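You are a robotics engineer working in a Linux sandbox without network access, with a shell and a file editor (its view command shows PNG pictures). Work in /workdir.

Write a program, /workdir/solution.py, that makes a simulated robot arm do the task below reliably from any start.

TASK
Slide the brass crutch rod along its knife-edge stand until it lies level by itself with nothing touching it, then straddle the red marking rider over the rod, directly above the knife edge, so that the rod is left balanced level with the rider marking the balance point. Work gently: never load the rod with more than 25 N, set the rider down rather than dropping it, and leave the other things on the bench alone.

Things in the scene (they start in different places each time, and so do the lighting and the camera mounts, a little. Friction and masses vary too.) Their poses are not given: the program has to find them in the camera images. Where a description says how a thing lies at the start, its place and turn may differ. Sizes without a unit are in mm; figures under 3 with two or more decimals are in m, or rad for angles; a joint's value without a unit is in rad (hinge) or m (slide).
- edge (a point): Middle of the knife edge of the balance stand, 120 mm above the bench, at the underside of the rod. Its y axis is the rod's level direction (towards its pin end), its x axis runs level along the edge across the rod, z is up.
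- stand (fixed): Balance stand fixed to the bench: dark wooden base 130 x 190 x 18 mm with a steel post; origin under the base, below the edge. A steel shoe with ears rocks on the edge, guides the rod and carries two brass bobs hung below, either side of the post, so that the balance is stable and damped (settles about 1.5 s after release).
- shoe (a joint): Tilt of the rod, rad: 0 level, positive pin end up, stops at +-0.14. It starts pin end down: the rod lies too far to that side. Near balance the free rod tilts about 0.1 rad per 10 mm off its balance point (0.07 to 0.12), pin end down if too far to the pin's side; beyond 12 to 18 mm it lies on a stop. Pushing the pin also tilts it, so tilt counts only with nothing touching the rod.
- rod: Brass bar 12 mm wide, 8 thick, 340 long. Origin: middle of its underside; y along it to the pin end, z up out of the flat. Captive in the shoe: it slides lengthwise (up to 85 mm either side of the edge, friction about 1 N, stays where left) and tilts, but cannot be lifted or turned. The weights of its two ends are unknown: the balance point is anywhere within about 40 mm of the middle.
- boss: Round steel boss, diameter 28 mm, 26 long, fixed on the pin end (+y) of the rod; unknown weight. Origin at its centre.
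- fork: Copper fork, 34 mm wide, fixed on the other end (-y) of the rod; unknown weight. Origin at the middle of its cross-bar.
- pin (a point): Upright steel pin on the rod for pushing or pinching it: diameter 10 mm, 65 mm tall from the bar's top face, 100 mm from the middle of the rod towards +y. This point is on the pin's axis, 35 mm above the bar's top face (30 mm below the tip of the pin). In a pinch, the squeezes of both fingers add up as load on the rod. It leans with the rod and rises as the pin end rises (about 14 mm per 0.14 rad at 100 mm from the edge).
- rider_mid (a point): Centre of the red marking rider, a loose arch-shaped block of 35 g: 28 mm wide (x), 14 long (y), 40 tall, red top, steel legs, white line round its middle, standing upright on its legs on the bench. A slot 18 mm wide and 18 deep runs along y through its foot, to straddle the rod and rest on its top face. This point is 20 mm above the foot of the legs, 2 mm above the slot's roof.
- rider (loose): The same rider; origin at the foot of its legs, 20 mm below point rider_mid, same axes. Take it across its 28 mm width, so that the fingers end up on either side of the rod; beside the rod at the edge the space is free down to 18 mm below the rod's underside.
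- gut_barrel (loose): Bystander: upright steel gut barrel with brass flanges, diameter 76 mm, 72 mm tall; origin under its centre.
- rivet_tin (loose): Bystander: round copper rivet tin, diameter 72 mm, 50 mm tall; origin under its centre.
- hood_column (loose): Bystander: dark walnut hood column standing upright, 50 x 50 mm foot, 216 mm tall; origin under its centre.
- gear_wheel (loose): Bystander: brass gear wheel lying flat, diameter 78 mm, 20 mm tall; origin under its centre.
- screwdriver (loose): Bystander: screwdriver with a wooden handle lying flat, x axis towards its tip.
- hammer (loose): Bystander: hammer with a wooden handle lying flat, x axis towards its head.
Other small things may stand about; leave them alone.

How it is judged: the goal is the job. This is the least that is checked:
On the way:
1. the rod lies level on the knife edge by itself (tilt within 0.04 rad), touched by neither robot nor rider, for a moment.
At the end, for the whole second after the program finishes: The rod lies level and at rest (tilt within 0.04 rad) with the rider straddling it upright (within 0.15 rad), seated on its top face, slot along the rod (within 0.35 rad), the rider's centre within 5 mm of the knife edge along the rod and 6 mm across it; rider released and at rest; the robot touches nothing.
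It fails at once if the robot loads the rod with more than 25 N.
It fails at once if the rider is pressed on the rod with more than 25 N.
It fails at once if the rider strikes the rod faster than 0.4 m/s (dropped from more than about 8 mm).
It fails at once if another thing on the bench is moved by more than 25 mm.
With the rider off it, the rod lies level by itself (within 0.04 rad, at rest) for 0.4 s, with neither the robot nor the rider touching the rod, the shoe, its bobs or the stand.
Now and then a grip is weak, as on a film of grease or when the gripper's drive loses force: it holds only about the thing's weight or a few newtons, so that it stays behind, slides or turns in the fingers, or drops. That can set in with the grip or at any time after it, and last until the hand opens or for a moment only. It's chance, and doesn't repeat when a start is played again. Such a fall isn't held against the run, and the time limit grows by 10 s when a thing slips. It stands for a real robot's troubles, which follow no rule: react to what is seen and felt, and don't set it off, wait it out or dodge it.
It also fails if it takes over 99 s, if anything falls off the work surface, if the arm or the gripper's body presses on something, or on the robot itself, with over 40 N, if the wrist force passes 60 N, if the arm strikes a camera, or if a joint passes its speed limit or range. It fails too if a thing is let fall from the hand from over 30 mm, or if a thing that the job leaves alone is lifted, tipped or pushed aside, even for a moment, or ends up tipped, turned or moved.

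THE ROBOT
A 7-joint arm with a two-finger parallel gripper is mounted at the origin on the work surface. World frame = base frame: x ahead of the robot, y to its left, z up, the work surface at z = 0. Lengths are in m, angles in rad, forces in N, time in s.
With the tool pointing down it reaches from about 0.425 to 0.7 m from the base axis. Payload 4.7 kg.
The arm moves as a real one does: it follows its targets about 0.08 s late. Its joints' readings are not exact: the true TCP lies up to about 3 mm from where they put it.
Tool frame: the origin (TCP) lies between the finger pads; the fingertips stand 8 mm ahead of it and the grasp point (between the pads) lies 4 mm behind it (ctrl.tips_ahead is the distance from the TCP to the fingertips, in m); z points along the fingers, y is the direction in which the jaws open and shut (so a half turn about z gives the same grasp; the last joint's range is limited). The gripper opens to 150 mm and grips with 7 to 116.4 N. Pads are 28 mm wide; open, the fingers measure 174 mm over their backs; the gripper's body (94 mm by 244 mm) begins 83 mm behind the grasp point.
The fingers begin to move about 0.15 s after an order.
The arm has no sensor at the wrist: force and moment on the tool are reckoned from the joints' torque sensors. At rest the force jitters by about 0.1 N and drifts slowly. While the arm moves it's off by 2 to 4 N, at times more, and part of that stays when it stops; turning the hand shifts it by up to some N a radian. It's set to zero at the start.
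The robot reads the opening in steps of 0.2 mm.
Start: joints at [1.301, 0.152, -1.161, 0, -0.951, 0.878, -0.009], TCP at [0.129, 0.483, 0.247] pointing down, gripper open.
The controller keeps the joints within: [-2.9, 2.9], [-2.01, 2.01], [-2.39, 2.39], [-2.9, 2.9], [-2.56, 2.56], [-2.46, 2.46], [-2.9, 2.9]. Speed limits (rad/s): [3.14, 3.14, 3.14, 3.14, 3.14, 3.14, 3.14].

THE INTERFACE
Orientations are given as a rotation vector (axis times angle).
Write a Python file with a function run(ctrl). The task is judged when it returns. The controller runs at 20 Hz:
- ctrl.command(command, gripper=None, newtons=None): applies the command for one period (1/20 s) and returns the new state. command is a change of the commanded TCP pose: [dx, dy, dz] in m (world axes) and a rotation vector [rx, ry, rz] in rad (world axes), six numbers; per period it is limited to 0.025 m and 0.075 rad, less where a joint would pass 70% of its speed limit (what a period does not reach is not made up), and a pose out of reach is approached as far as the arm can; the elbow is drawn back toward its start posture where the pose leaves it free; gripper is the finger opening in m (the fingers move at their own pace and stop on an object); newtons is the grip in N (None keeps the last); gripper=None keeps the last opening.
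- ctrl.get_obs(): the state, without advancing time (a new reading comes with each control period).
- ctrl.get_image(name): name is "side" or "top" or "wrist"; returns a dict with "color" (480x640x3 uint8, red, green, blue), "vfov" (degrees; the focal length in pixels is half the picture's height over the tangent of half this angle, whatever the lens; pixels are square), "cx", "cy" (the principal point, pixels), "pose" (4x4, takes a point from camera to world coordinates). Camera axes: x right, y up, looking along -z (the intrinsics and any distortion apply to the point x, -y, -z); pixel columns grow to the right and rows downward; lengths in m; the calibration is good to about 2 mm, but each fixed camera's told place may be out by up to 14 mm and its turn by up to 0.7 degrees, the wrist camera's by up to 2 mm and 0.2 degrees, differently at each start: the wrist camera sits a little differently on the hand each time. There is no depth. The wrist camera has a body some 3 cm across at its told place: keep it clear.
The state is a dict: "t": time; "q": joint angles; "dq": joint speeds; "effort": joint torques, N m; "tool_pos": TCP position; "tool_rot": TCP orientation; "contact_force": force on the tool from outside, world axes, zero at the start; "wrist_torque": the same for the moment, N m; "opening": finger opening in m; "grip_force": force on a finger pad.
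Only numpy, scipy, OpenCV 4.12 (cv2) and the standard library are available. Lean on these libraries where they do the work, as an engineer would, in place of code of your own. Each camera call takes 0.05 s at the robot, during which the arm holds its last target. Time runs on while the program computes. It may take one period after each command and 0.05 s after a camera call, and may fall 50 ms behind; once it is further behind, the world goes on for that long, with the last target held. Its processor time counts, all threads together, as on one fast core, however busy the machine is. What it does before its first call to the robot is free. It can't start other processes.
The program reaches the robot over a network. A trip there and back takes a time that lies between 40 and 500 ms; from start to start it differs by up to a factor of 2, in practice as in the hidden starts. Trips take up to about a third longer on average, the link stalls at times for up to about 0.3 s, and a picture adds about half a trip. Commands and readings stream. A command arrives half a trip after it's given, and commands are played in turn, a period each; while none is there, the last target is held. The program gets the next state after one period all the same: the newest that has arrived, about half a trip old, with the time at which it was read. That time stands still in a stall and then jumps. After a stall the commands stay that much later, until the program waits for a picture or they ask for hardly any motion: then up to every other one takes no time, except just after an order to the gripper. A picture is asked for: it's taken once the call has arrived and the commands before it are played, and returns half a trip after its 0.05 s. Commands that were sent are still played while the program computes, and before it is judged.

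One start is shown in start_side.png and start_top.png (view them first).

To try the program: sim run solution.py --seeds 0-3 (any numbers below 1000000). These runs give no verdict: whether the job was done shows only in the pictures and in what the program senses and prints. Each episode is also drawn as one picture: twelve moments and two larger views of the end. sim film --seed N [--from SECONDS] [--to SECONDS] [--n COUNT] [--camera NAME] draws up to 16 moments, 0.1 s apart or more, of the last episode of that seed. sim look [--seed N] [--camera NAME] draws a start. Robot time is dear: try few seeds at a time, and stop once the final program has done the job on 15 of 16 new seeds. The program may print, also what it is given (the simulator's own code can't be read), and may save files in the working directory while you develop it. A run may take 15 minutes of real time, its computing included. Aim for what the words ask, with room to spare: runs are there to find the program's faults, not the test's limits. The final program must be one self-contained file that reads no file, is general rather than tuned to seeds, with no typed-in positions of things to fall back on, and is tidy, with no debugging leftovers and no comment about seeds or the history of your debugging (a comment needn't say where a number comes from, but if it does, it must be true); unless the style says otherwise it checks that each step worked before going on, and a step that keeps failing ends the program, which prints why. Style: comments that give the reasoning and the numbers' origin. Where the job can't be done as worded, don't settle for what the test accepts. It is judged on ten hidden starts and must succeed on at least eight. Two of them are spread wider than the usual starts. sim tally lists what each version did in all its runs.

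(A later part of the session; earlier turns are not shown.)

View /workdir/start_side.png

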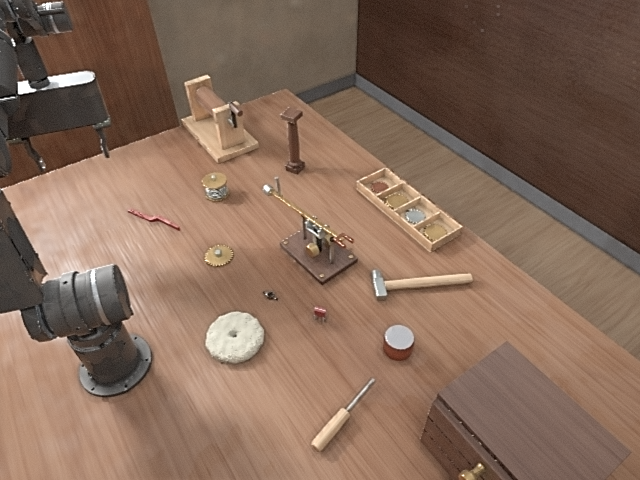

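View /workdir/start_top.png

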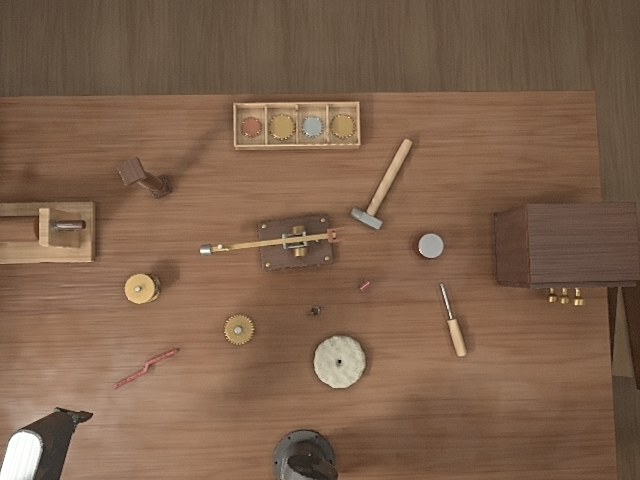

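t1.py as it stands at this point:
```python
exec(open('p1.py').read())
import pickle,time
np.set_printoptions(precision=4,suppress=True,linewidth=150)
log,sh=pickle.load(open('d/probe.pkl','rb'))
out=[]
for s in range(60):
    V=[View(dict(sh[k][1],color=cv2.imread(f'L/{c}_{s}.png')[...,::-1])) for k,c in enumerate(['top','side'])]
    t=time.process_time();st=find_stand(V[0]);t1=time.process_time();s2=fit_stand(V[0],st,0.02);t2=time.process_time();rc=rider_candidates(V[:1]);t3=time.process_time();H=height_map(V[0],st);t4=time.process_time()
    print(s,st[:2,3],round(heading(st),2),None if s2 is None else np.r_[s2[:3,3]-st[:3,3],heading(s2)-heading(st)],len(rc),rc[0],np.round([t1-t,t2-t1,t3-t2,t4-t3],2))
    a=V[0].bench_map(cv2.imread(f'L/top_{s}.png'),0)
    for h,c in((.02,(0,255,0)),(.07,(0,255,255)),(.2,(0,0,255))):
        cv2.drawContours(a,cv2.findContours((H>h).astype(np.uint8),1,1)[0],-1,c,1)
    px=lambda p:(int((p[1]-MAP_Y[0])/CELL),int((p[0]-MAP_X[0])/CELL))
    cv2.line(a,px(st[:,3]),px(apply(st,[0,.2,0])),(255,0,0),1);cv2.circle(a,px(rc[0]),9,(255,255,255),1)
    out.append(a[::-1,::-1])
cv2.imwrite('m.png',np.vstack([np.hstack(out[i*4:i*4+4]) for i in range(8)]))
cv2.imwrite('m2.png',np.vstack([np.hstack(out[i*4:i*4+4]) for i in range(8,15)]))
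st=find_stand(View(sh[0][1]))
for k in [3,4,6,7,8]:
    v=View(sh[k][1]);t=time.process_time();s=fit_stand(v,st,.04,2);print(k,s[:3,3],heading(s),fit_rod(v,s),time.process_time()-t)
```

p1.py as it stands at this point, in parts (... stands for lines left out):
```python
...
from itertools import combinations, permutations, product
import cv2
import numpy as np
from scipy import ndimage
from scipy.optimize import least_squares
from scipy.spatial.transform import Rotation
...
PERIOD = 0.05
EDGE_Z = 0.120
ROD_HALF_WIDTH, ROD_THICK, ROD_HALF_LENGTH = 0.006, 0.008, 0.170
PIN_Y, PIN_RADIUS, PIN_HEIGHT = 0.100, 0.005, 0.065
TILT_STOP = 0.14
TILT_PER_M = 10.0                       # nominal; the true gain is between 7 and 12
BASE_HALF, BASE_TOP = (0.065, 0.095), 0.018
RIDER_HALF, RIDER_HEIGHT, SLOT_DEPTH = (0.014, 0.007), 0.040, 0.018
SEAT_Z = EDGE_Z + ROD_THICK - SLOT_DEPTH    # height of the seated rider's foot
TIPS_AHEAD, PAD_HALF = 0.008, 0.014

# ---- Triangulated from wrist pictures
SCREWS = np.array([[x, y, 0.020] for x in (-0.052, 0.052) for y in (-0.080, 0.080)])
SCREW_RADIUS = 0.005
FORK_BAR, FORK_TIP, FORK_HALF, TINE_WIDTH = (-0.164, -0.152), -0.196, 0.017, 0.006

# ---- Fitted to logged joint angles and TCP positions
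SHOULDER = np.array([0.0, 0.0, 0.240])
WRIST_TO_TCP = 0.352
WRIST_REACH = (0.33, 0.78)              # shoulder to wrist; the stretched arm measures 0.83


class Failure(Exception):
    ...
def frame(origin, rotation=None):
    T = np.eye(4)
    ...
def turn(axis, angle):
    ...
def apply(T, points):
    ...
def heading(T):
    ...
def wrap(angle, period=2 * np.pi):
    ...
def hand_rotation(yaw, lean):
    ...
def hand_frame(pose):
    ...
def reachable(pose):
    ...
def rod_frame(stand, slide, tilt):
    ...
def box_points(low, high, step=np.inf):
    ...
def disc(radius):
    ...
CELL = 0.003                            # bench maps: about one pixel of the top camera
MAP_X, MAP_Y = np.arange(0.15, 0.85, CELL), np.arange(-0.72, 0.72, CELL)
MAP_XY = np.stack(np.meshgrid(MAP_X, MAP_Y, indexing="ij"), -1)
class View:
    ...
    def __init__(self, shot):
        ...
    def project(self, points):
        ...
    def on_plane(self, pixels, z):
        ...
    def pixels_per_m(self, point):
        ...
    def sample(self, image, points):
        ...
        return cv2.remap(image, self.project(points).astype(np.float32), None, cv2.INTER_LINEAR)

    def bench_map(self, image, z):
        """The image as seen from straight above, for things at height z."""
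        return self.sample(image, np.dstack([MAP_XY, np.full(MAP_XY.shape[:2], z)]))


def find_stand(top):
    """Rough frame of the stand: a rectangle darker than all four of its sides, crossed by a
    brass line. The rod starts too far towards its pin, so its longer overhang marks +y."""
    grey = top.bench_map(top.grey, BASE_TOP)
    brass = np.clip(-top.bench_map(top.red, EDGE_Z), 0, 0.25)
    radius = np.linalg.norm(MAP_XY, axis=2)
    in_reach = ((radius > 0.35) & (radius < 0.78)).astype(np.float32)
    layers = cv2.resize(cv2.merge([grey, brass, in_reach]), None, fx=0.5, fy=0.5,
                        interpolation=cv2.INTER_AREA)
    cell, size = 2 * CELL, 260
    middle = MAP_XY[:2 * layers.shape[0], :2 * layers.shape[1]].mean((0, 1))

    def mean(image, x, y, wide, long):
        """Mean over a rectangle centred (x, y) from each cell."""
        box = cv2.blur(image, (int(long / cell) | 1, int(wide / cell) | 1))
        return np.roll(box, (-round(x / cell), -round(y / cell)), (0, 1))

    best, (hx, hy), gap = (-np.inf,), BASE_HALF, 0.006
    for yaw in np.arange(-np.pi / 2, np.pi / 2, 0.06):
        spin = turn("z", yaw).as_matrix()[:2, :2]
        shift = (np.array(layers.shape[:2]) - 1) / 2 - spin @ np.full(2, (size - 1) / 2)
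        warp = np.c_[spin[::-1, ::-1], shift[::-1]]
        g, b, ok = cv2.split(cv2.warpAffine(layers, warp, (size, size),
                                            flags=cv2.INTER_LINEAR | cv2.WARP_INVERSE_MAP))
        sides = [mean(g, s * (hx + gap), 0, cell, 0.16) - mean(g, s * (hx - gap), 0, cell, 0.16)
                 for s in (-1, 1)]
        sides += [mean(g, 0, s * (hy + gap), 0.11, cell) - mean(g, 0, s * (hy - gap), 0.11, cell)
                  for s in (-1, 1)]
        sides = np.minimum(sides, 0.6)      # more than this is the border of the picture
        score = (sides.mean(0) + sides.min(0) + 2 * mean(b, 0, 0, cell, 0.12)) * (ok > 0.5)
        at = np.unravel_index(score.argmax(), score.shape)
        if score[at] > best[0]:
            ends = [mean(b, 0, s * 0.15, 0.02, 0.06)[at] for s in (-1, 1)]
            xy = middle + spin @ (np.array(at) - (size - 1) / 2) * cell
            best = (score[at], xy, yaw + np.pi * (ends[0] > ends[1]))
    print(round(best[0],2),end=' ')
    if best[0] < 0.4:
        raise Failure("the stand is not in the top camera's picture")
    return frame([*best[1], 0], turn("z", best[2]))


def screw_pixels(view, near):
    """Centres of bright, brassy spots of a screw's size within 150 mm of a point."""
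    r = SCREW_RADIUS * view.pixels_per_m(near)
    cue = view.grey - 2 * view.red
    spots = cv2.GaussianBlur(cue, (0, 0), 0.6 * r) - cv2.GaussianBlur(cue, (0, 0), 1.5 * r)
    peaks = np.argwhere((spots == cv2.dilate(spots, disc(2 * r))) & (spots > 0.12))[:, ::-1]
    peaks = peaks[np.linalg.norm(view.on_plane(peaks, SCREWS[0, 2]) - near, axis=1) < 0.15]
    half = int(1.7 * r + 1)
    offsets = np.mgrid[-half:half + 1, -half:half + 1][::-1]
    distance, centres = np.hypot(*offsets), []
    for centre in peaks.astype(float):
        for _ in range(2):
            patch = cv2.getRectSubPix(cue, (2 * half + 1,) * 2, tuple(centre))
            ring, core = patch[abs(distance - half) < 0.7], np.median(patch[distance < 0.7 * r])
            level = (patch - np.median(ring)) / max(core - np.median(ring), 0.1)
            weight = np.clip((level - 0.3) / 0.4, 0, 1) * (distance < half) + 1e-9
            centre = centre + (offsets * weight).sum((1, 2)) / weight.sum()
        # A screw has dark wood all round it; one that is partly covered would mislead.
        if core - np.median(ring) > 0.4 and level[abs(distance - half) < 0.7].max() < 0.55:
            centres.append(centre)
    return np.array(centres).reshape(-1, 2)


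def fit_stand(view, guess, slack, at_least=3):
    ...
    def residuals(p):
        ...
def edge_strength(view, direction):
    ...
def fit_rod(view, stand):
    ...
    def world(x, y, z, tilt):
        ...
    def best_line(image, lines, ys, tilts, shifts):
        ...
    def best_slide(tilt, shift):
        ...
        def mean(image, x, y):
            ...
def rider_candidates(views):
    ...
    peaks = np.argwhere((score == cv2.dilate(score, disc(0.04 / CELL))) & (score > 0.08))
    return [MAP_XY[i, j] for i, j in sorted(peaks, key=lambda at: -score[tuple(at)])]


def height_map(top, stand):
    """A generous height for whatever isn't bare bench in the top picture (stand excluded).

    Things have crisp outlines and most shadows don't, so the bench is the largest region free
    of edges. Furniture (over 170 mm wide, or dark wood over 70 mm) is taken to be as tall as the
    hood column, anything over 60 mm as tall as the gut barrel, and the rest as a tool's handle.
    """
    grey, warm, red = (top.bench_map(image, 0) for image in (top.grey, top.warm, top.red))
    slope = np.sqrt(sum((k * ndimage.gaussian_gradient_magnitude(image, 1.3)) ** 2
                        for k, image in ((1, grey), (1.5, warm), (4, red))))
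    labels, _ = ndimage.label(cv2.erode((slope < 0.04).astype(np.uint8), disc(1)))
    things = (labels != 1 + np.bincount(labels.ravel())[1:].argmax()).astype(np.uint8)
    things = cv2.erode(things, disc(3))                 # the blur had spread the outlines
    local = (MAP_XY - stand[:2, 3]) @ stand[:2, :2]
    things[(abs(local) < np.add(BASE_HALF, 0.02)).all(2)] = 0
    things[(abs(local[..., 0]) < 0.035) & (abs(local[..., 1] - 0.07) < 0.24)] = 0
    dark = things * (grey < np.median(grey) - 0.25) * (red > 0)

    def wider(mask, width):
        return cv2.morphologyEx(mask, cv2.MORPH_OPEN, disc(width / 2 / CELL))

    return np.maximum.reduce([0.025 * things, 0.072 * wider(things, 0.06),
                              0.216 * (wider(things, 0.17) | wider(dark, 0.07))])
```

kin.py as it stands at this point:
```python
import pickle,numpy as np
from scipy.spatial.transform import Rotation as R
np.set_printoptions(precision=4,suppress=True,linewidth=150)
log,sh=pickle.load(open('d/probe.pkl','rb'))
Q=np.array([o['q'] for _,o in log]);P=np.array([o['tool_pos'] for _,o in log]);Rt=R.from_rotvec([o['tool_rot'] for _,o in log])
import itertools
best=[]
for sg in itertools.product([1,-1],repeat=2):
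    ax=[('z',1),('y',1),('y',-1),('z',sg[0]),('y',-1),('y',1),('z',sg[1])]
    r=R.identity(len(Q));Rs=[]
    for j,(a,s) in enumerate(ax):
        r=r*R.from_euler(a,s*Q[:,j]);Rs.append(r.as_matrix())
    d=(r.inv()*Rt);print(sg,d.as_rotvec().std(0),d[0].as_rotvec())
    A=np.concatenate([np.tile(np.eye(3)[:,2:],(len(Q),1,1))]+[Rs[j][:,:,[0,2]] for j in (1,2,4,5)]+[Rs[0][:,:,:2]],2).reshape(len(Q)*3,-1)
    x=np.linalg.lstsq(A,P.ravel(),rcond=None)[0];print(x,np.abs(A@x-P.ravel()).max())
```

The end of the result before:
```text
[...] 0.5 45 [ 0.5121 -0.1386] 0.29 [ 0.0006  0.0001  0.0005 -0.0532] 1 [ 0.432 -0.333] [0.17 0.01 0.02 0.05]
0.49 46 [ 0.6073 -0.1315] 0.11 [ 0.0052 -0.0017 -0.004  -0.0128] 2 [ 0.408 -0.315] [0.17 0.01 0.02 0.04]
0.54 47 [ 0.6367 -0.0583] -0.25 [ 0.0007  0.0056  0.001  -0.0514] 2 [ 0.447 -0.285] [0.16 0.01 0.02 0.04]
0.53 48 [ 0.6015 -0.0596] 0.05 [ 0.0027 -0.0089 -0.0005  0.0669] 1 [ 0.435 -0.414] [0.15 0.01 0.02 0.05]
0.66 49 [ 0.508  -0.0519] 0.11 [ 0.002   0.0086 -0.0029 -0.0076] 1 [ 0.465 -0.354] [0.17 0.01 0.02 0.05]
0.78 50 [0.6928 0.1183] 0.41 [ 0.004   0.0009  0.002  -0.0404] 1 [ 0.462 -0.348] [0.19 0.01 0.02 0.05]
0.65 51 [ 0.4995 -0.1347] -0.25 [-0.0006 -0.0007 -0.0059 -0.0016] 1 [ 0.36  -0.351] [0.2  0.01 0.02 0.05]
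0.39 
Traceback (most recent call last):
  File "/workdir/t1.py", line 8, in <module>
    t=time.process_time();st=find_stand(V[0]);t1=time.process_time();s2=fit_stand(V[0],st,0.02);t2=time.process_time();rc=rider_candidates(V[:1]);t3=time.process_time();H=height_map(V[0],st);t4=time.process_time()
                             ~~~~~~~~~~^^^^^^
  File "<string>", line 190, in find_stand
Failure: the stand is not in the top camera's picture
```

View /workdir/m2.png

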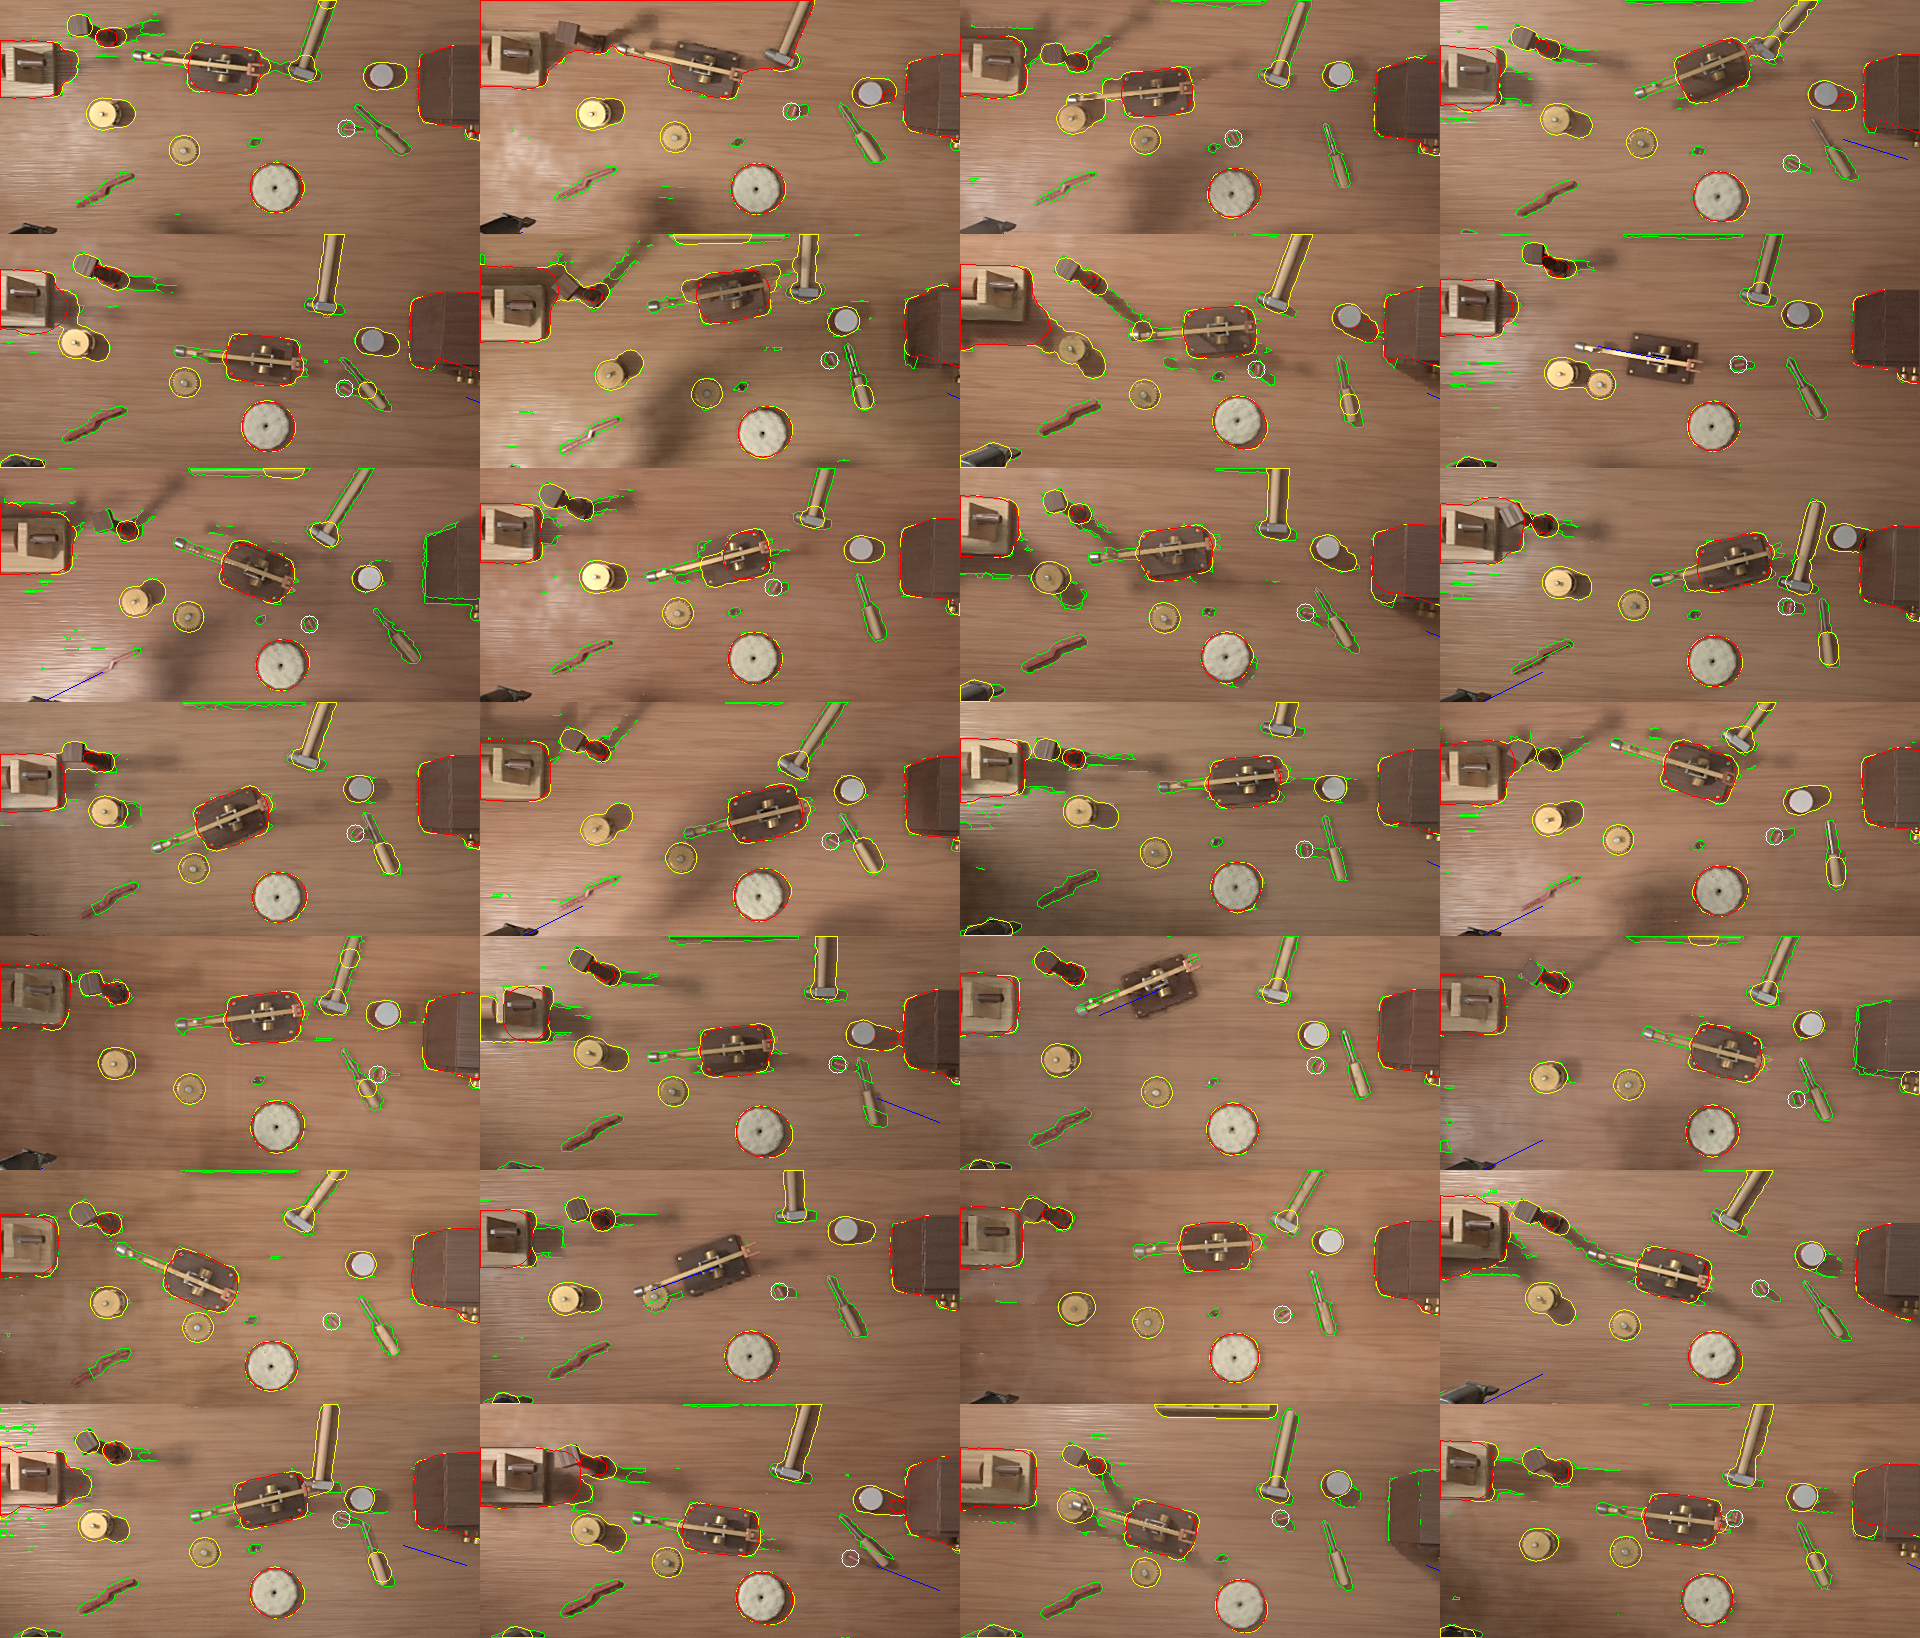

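```bash
cd /workdir; python3 - <<'E'
s=open('p1.py').read()
a=s.index("def find_stand");b=s.index("def screw_pixels")
s=s[:a]+'''def brass_spots(view, radius):
    """(cue, response): how bright and brassy each pixel is, and spots of a radius in that."""
    cue = view.grey - 2 * view.red
    return cue, (cv2.GaussianBlur(cue, (0, 0), 0.6 * radius)
                 - cv2.GaussianBlur(cue, (0, 0), 1.5 * radius))


def find_stand(top):
    """Rough frame of the stand, from its brass: four screws, two bobs and the rod. The rod
    starts too far towards its pin, so its longer overhang marks +y."""
    brass = np.clip(-top.red, 0, 0.2) / 0.2
    spots = brass_spots(top, SCREW_RADIUS * top.pixels_per_m(np.zeros(3)))[1]
    spots = np.clip(cv2.dilate(spots, disc(1)), 0, 0.2) / 0.2
    rod = np.array([[0, y, EDGE_Z - TILT_STOP * y] for y in (-0.06, -0.03, 0.03, 0.06, 0.1, 0.14)])
    pattern = [(spots, SCREWS, 2), (brass, BOBS, 1), (brass, rod, 2),
               (brass, np.r_[rod[3:] + [0.02, 0, 0], rod[3:] - [0.02, 0, 0]], -1)]
    # Only brass amid dark wood, within the arm's reach, can be the middle of the stand.
    grey = cv2.blur(top.bench_map(top.grey, BASE_TOP), (31, 31))
    places = MAP_XY[(top.bench_map(brass, EDGE_Z) > 0.5) & (grey < ndimage.uniform_filter(grey, 61))
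                    & (abs(np.linalg.norm(MAP_XY, axis=2) - 0.56) < 0.22)]
    places = np.pad(places, ((0, 0), (0, 1)))[:, None]
    best = (0, None)
    for yaw in np.arange(-np.pi, np.pi, 0.04) if len(places) else ():
        spin = turn("z", yaw)
        score = sum(weight * top.sample(image, places + spin.apply(points)).mean(1)
                    for image, points, weight in pattern)
        if score.max() > best[0]:
            best = (score.max(), frame(places[score.argmax(), 0], spin))
    print(round(best[0],2),len(places),end=' ')
    if best[0] < 3:                                     # 5 is a perfect match
        raise Failure("the stand is not in the top camera's picture")
    return best[1]


'''+s[b:]
s=s.replace('''    cue = view.grey - 2 * view.red
    spots = cv2.GaussianBlur(cue, (0, 0), 0.6 * r) - cv2.GaussianBlur(cue, (0, 0), 1.5 * r)
''','''    cue, spots = brass_spots(view, r)
''').replace("SCREW_RADIUS = 0.005\n","SCREW_RADIUS = 0.005\nBOBS = np.array([[x, -0.010, 0.056] for x in (-0.031, 0.031)])      # as they hang at the start\n")
s=s.replace('''    labels, _ = ndimage.label(cv2.erode((slope < 0.04).astype(np.uint8), disc(1)))
    things = (labels != 1 + np.bincount(labels.ravel())[1:].argmax()).astype(np.uint8)
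''','''    labels, _ = ndimage.label(cv2.erode((slope < 0.04).astype(np.uint8), disc(1)))
    area = np.bincount(labels.ravel())
    bench = ((area * CELL ** 2 > 0.02)
             & (np.bincount(labels.ravel(), grey.ravel()) > area * (np.median(grey) - 0.2)))
    things = ((labels == 0) | ~bench[labels]).astype(np.uint8)
''').replace("""so the bench is the largest region free
    of edges. Furniture""","""so the bench is the large light regions
    free of edges. Furniture""")
open('p1.py','w').write(s)
E
python3 t1.py | cut -c1-120
```

View /workdir/m2.png

```text
4.71 1030 0 [0.576 0.036] -0.38 [-0.0023 -0.0011  0.0015 -0.0144] 1 [ 0.534 -0.102] [0.22 0.01 0.02 0.05]
4.27 1251 1 [0.654 0.063] 0.38 [-0.0007 -0.0023 -0.0042 -0.0139] 1 [ 0.429 -0.429] [0.23 0.01 0.01 0.05]
4.09 1023 2 [0.561 0.018] -0.34 [-0.0021  0.0031 -0.004  -0.0146] 1 [ 0.447 -0.15 ] [0.19 0.01 0.01 0.04]
4.42 1068 3 [ 0.6   -0.021] 0.02 [ 0.0022  0.0009 -0.0047  0.0114] 1 [ 0.51  -0.408] [0.22 0.01 0.01 0.04]
4.59 1431 4 [ 0.561 -0.099] -0.38 [-0.0013 -0.0018 -0.0061  0.0172] 1 [ 0.438 -0.339] [0.26 0.01 0.01 0.04]
4.61 1440 5 [0.591 0.096] -0.18 [ 0.0001  0.003  -0.0015  0.0073] 1 [ 0.378 -0.279] [0.27 0.01 0.01 0.05]
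4.07 1302 6 [ 0.66  -0.126] -0.1 [-0.0015 -0.0007 -0.0025 -0.0205] 2 [ 0.531 -0.339] [0.25 0.01 0.02 0.05]
4.8 1007 7 [0.591 0.093] -0.26 [-0.0018  0.0033 -0.0021 -0.002 ] 1 [ 0.363 -0.342] [0.2  0.01 0.01 0.04]
4.77 1103 8 [0.678 0.102] 0.18 [ 0.0003  0.0026 -0.0015  0.0104] 1 [ 0.465 -0.165] [0.21 0.01 0.02 0.05]
4.5 1070 9 [0.624 0.033] 0.22 [ 0.0002  0.0021 -0.006   0.0156] 1 [ 0.327 -0.339] [0.2  0.01 0.02 0.05]
4.68 1071 10 [ 0.585 -0.114] -0.34 [ 0.0033 -0.0018 -0.007   0.0188] 1 [ 0.369 -0.246] [0.2  0.01 0.02 0.05]
4.46 1240 11 [0.537 0.066] -0.38 [-0.0013  0.0027 -0.008  -0.0007] 1 [ 0.354 -0.339] [0.25 0.01 0.02 0.05]
4.32 1257 12 [0.609 0.051] -0.26 [-0.0008  0.0023 -0.0023 -0.0152] 2 [ 0.414 -0.288] [0.25 0.01 0.02 0.05]
4.6 1092 13 [0.642 0.012] -0.18 [ 0.0008  0.0009 -0.0043 -0.0122] 1 [ 0.426 -0.306] [0.23 0.01 0.01 0.05]
4.49 1110 14 [0.696 0.012] 0.26 [ 0.0003  0.0053 -0.0015 -0.0043] 1 [ 0.375 -0.318] [0.22 0.01 0.01 0.04]
4.56 1034 15 [ 0.591 -0.012] -0.38 [-0.0006 -0.0009 -0.0055 -0.0119] 1 [ 0.369 -0.324] [0.2  0.01 0.01 0.04]
4.77 1358 16 [0.597 0.   ] -0.1 [-0.0012 -0.0006 -0.0061 -0.0125] 1 [ 0.498 -0.138] [0.25 0.01 0.02 0.04]
4.07 762 17 [ 0.642 -0.06 ] -0.14 [ 0.0007  0.0023 -0.0002  0.0046] 1 [ 0.399 -0.309] [0.16 0.01 0.01 0.05]
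4.49 1266 18 [ 0.471 -0.072] -0.38 [ 0.0028  0.0004 -0.0067  0.009 ] 1 [ 0.375 -0.267] [0.26 0.01 0.02 0.05]
4.61 1107 19 [0.474 0.123] -0.38 [ 0.0021  0.0027 -0.0048  0.0164] 2 [ 0.504 -0.12 ] [0.22 0.01 0.02 0.05]
4.52 1407 20 [ 0.579 -0.069] 0.02 [ 0.0006  0.0021 -0.0054 -0.0108] 1 [ 0.387 -0.201] [0.27 0.01 0.02 0.05]
4.65 1004 21 [0.507 0.12 ] -0.34 [ 0.0016 -0.0002  0.0013  0.021 ] 1 [ 0.489 -0.282] [0.21 0.01 0.02 0.05]
4.93 1363 22 [ 0.675 -0.009] 0.14 [-0.0035 -0.0002  0.0009 -0.0188] 2 [ 0.423 -0.24 ] [0.28 0.01 0.02 0.05]
4.38 1150 23 [ 0.642 -0.09 ] -0.34 [ 0.0025  0.0014 -0.0058 -0.0028] 1 [ 0.465 -0.21 ] [0.21 0.01 0.01 0.05]
4.33 1093 24 [ 0.555 -0.111] -0.02 [ 0.0002  0.0019 -0.0039 -0.0126] 1 [ 0.384 -0.315] [0.23 0.01 0.02 0.05]
4.62 1014 25 [ 0.456 -0.036] -0.1 [ 0.0011  0.0002 -0.0079  0.0081] 1 [ 0.447 -0.402] [0.21 0.01 0.02 0.05]
4.25 1229 26 [ 0.525 -0.138] 0.14 [ 0.0019 -0.0003 -0.0069 -0.0026] 1 [ 0.372 -0.276] [0.24 0.01 0.01 0.05]
4.9 1068 27 [0.492 0.072] -0.18 [ 0.0013  0.0018 -0.006   0.0085] 1 [ 0.432 -0.267] [0.21 0.01 0.01 0.05]
4.59 1013 28 [0.516 0.102] -0.38 [-0.0009 -0.0003 -0.0067 -0.0167] 1 [ 0.531 -0.207] [0.21 0.01 0.02 0.05]
4.41 900 29 [0.456 0.006] -0.18 [ 0.0025 -0.0002 -0.0017  0.0013] 1 [ 0.39  -0.438] [0.17 0.01 0.01 0.04]
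4.9 1568 30 [ 0.654 -0.075] 0.1 [-0.0025  0.0015 -0.0015 -0.0073] 1 [ 0.498 -0.162] [0.32 0.01 0.02 0.05]
4.44 1269 31 [ 0.612 -0.108] -0.06 [-0.0002  0.0011 -0.0075  0.0042] 1 [ 0.507 -0.234] [0.24 0.01 0.01 0.05]
4.59 1219 32 [0.639 0.051] -0.14 [ 0.0024  0.0021 -0.0005  0.011 ] 1 [ 0.465 -0.321] [0.22 0.01 0.01 0.05]
4.45 993 33 [0.636 0.045] -0.22 [ 0.0033  0.0001  0.002  -0.0094] 2 [ 0.516 -0.216] [0.2  0.01 0.02 0.05]
4.16 946 34 [0.57  0.132] 0.1 [-0.0012  0.0007 -0.0059 -0.0103] 1 [ 0.435 -0.102] [0.2  0.01 0.01 0.05]
4.4 1394 35 [ 0.642 -0.093] 0.38 [-0.0011 -0.0001  0.0001 -0.0155] 1 [ 0.36  -0.336] [0.27 0.01 0.02 0.05]
4.4 1178 36 [ 0.477 -0.063] -0.1 [-0.0001  0.0017 -0.0029 -0.0007] 1 [ 0.387 -0.315] [0.23 0.01 0.01 0.04]
3.12 890 37 [ 0.66  -0.033] 0.18 None 1 [ 0.471 -0.33 ] [0.17 0.01 0.02 0.05]
4.67 1358 38 [ 0.558 -0.054] 0.06 [ 0.0019  0.0007 -0.0039  0.0172] 1 [ 0.444 -0.171] [0.25 0.01 0.01 0.04]
4.68 1074 39 [0.477 0.054] -0.18 [-0.0003  0.003  -0.0076  0.0225] 1 [ 0.459 -0.177] [0.21 0.01 0.02 0.05]
4.75 1268 40 [ 0.54  -0.048] -0.34 [-0.0027  0.0001 -0.0047 -0.0151] 1 [ 0.381 -0.21 ] [0.26 0.01 0.02 0.05]
4.69 1058 41 [ 0.579 -0.036] 0.26 [ 0.0004 -0.0036  0.0005 -0.0101] 1 [ 0.492 -0.162] [0.23 0.01 0.02 0.05]
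4.34 1050 42 [0.597 0.075] 0.1 [0.0024 0.0024 0.0005 0.0226] 1 [ 0.417 -0.318] [0.21 0.01 0.01 0.04]
4.52 1154 43 [ 0.567 -0.162] 0.26 [ 0.      0.0025  0.0028 -0.0148] 2 [ 0.435 -0.321] [0.23 0.01 0.02 0.04]
4.45 1123 44 [0.501 0.027] 0.38 [-0.0005  0.0018 -0.0047  0.0161] 1 [ 0.456 -0.348] [0.23 0.01 0.02 0.05]
4.38 1888 45 [ 0.513 -0.138] 0.22 [-0.0002 -0.0005  0.0005  0.0176] 1 [ 0.432 -0.333] [0.35 0.01 0.01 0.04]
4.13 855 46 [ 0.612 -0.132] 0.1 [ 0.0005 -0.0012 -0.004  -0.002 ] 2 [ 0.408 -0.315] [0.18 0.01 0.01 0.05]
4.61 1224 47 [ 0.636 -0.051] -0.3 [ 0.0014 -0.0017  0.001  -0.0006] 2 [ 0.447 -0.285] [0.24 0.01 0.01 0.04]
4.51 1203 48 [ 0.603 -0.069] 0.1 [ 0.0011  0.0006 -0.0005  0.0177] 1 [ 0.435 -0.414] [0.24 0.01 0.02 0.05]
4.62 1339 49 [ 0.51  -0.042] 0.1 [ 0.     -0.0013 -0.0029  0.0032] 1 [ 0.465 -0.354] [0.24 0.01 0.02 0.04]
4.35 1030 50 [0.699 0.117] 0.38 [-0.0022  0.0022  0.002  -0.0096] 1 [ 0.462 -0.348] [0.21 0.01 0.01 0.05]
4.97 1617 51 [ 0.498 -0.135] -0.26 [ 0.0009 -0.0003 -0.0059  0.0092] 1 [ 0.36  -0.351] [0.31 0.01 0.02 0.05]
4.2 723 52 [0.519 0.117] -0.38 [-0.0007  0.0012 -0.0021 -0.0152] 1 [ 0.396 -0.276] [0.15 0.01 0.01 0.04]
4.72 1338 53 [0.561 0.018] 0.34 [ 0.0017  0.0053 -0.0008  0.0211] 1 [ 0.486 -0.18 ] [0.26 0.01 0.02 0.05]
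4.8 934 54 [ 0.612 -0.045] 0.06 [ 0.0023 -0.0012 -0.0017  0.0002] 1 [ 0.417 -0.249] [0.18 0.01 0.01 0.05]
4.63 1285 55 [0.54  0.024] -0.22 [ 0.0007  0.0026 -0.0073 -0.0176] 1 [ 0.495 -0.243] [0.26 0.01 0.02 0.04]
4.71 1256 56 [ 0.561 -0.09 ] 0.22 [ 0.0023 -0.0003 -0.006   0.0159] 1 [ 0.504 -0.306] [0.24 0.01 0.02 0.05]
4.76 1048 57 [0.474 0.003] -0.14 [ 0.0015  0.0049 -0.0012  0.0093] 1 [ 0.387 -0.393] [0.2  0.01 0.02 0.05]
4.29 1083 58 [0.483 0.117] -0.26 [-0.0012  0.0004 -0.0059 -0.0033] 1 [ 0.507 -0.243] [0.22 0.01 0.01 0.04]
4.7 1385 59 [ 0.504 -0.009] -0.14 [0.0012 0.0054 0.001  0.0134] 1 [ 0.507 -0.165] [0.25 0.01 0.01 0.04]
4.69 1025 3 [0.5613 0.0333 0.0003] -0.38082056525582914 (np.float64(0.06869999999999721), np.float64(0.1460000000000003)
4 [0.5612 0.0337 0.0006] -0.38217406147094696 (np.float64(0.07259999999999714), np.float64(0.1460000000000003)) 0.083514
6 [0.5622 0.0335 0.0012] -0.3811595331192058 (np.float64(0.07409999999999711), np.float64(-0.13399999999999995)) 0.08313
7 [0.5606 0.0333 0.0002] -0.38078242720986394 (np.float64(0.07559999999999709), np.float64(0.006000000000000165)) 0.0843
8 [0.5627 0.0328 0.0008] -0.3809475451173753 (np.float64(0.08309999999999695), np.float64(-0.14399999999999996)) 0.08868
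```

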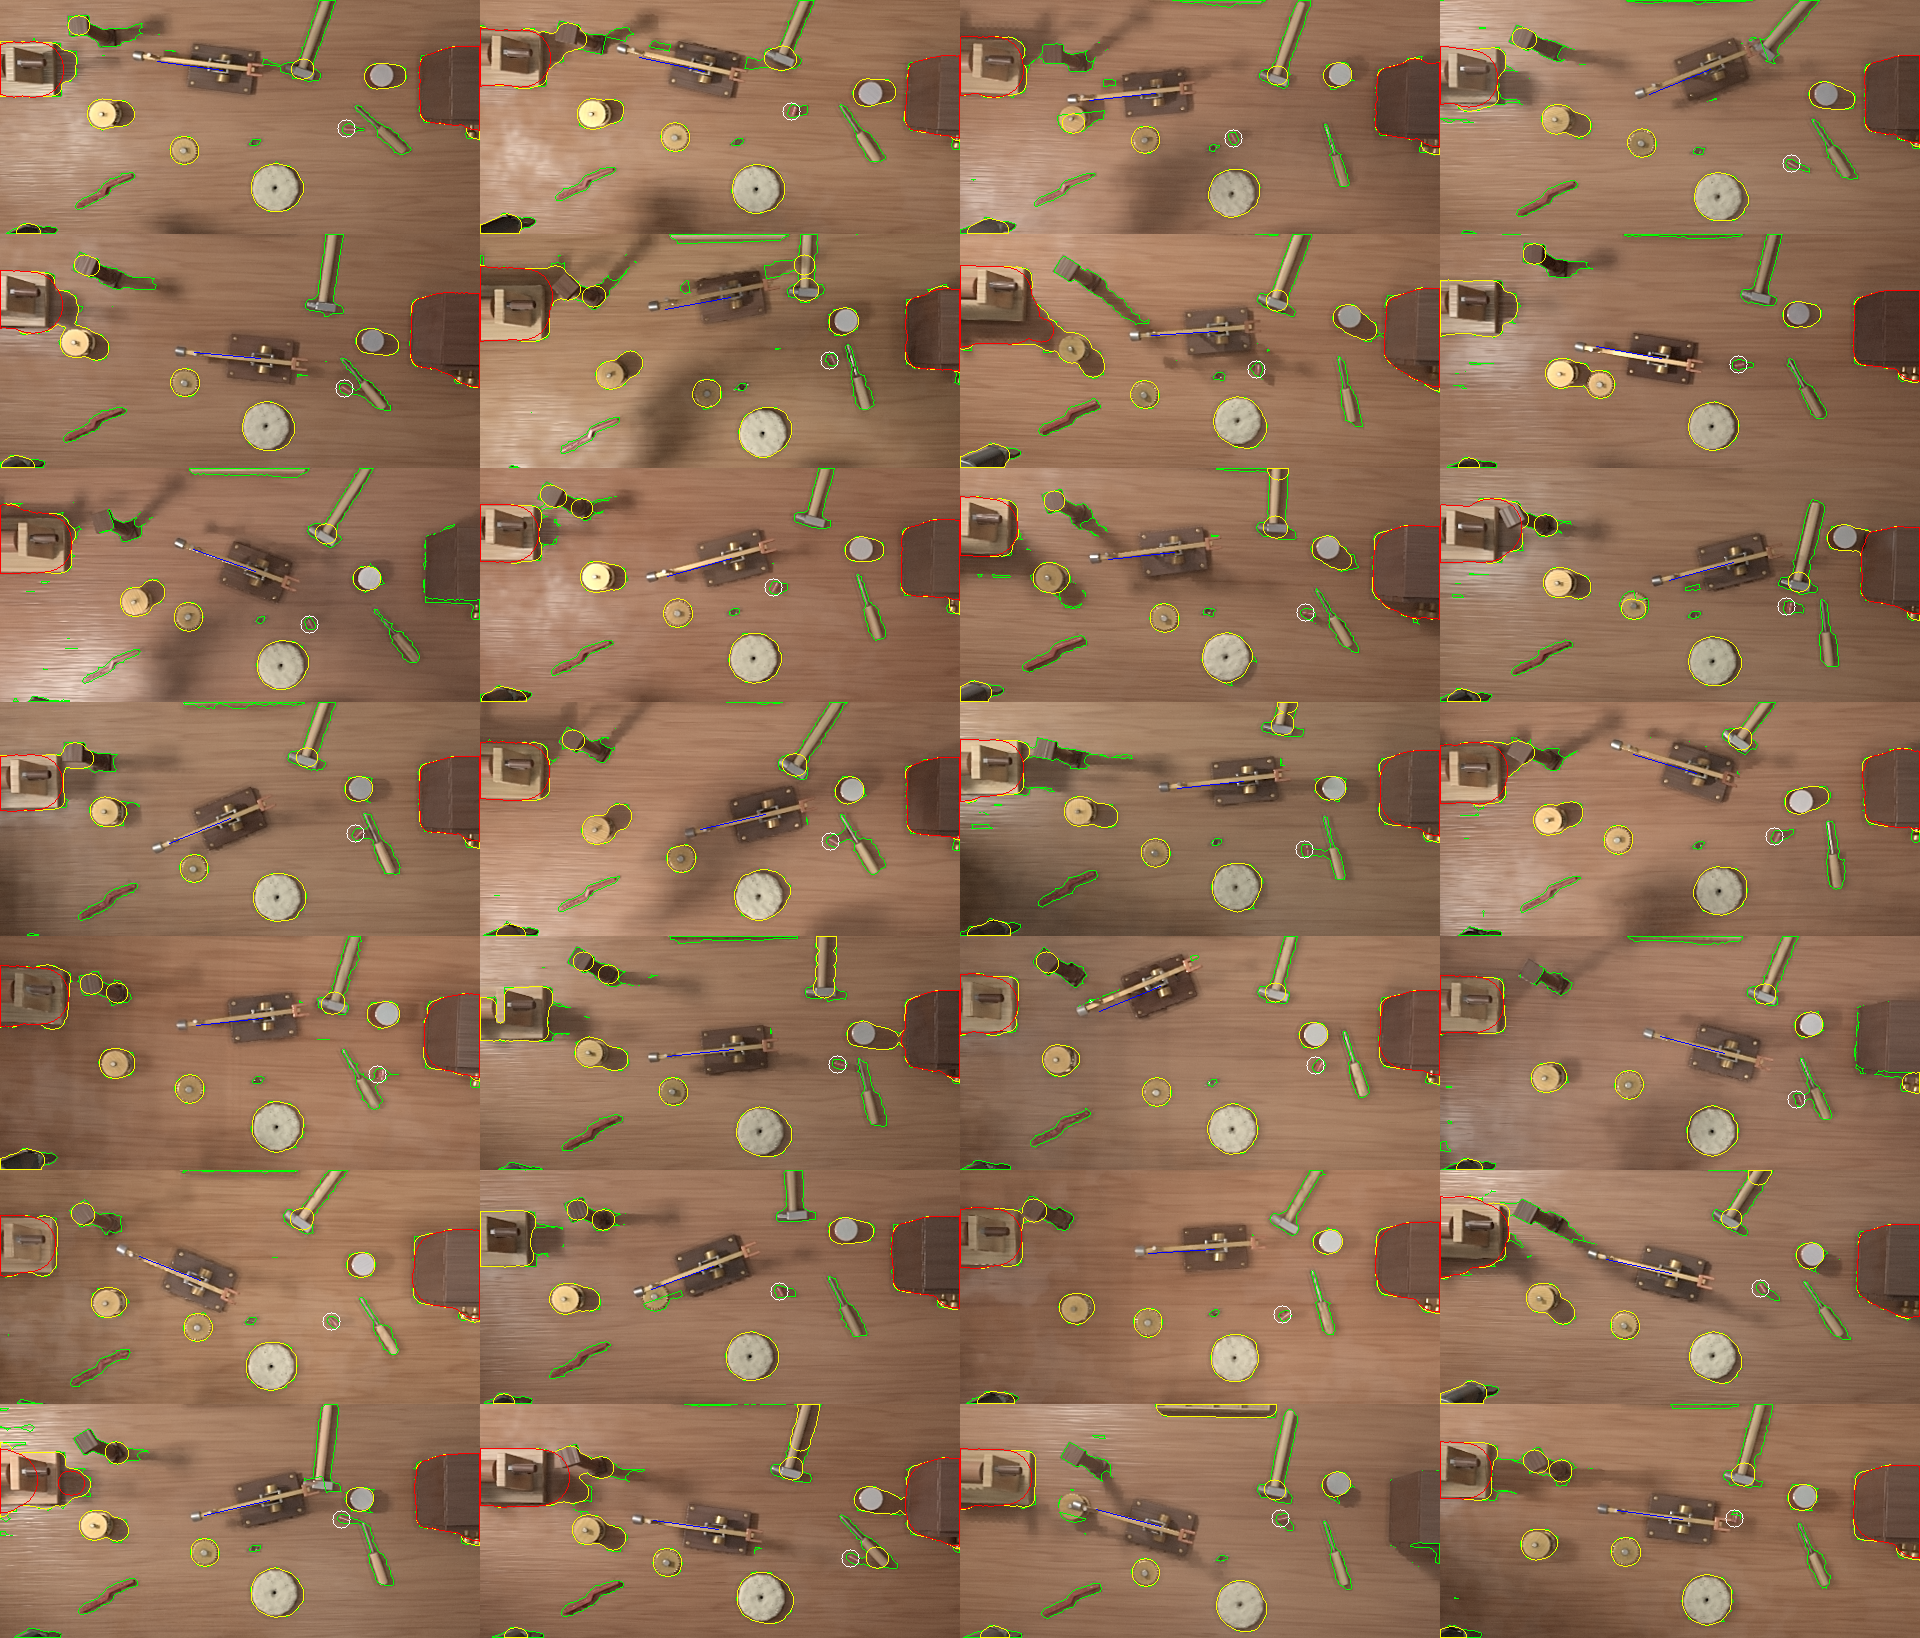

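```bash
cd /workdir; cat > t2.py <<'E'
exec(open('p1.py').read())
import pickle
log,sh=pickle.load(open('d/probe.pkl','rb'))
rows=[]
for k,(u,v) in [(6,(432,116)),(7,(366,227)),(10,(280,188))]:
    V=View(sh[k][1]);sl=(slice(v-28,v+28),slice(u-28,u+28))
    g=lambda a:cv2.cvtColor(np.clip(a,0,255).astype(np.uint8),8)[sl]
    print(V.red[sl].max(),V.on_plane([u,v],.03))
    rows.append(np.hstack([sh[k][1]['color'][...,::-1][sl],g(V.red*250+50),g(V.warm*250),g((V.grey-3.5)*120)]))
cv2.imwrite('m.png',cv2.resize(np.vstack(rows),None,fx=7,fy=7,interpolation=0))
E
python3 t2.py
```

View /workdir/m.png

```text
0.63691044 [ 0.52672302 -0.10163421  0.03      ]
0.40337372 [ 0.52280992 -0.10187759  0.03      ]
0.50485134 [ 0.52215116 -0.10110363  0.03      ]
```

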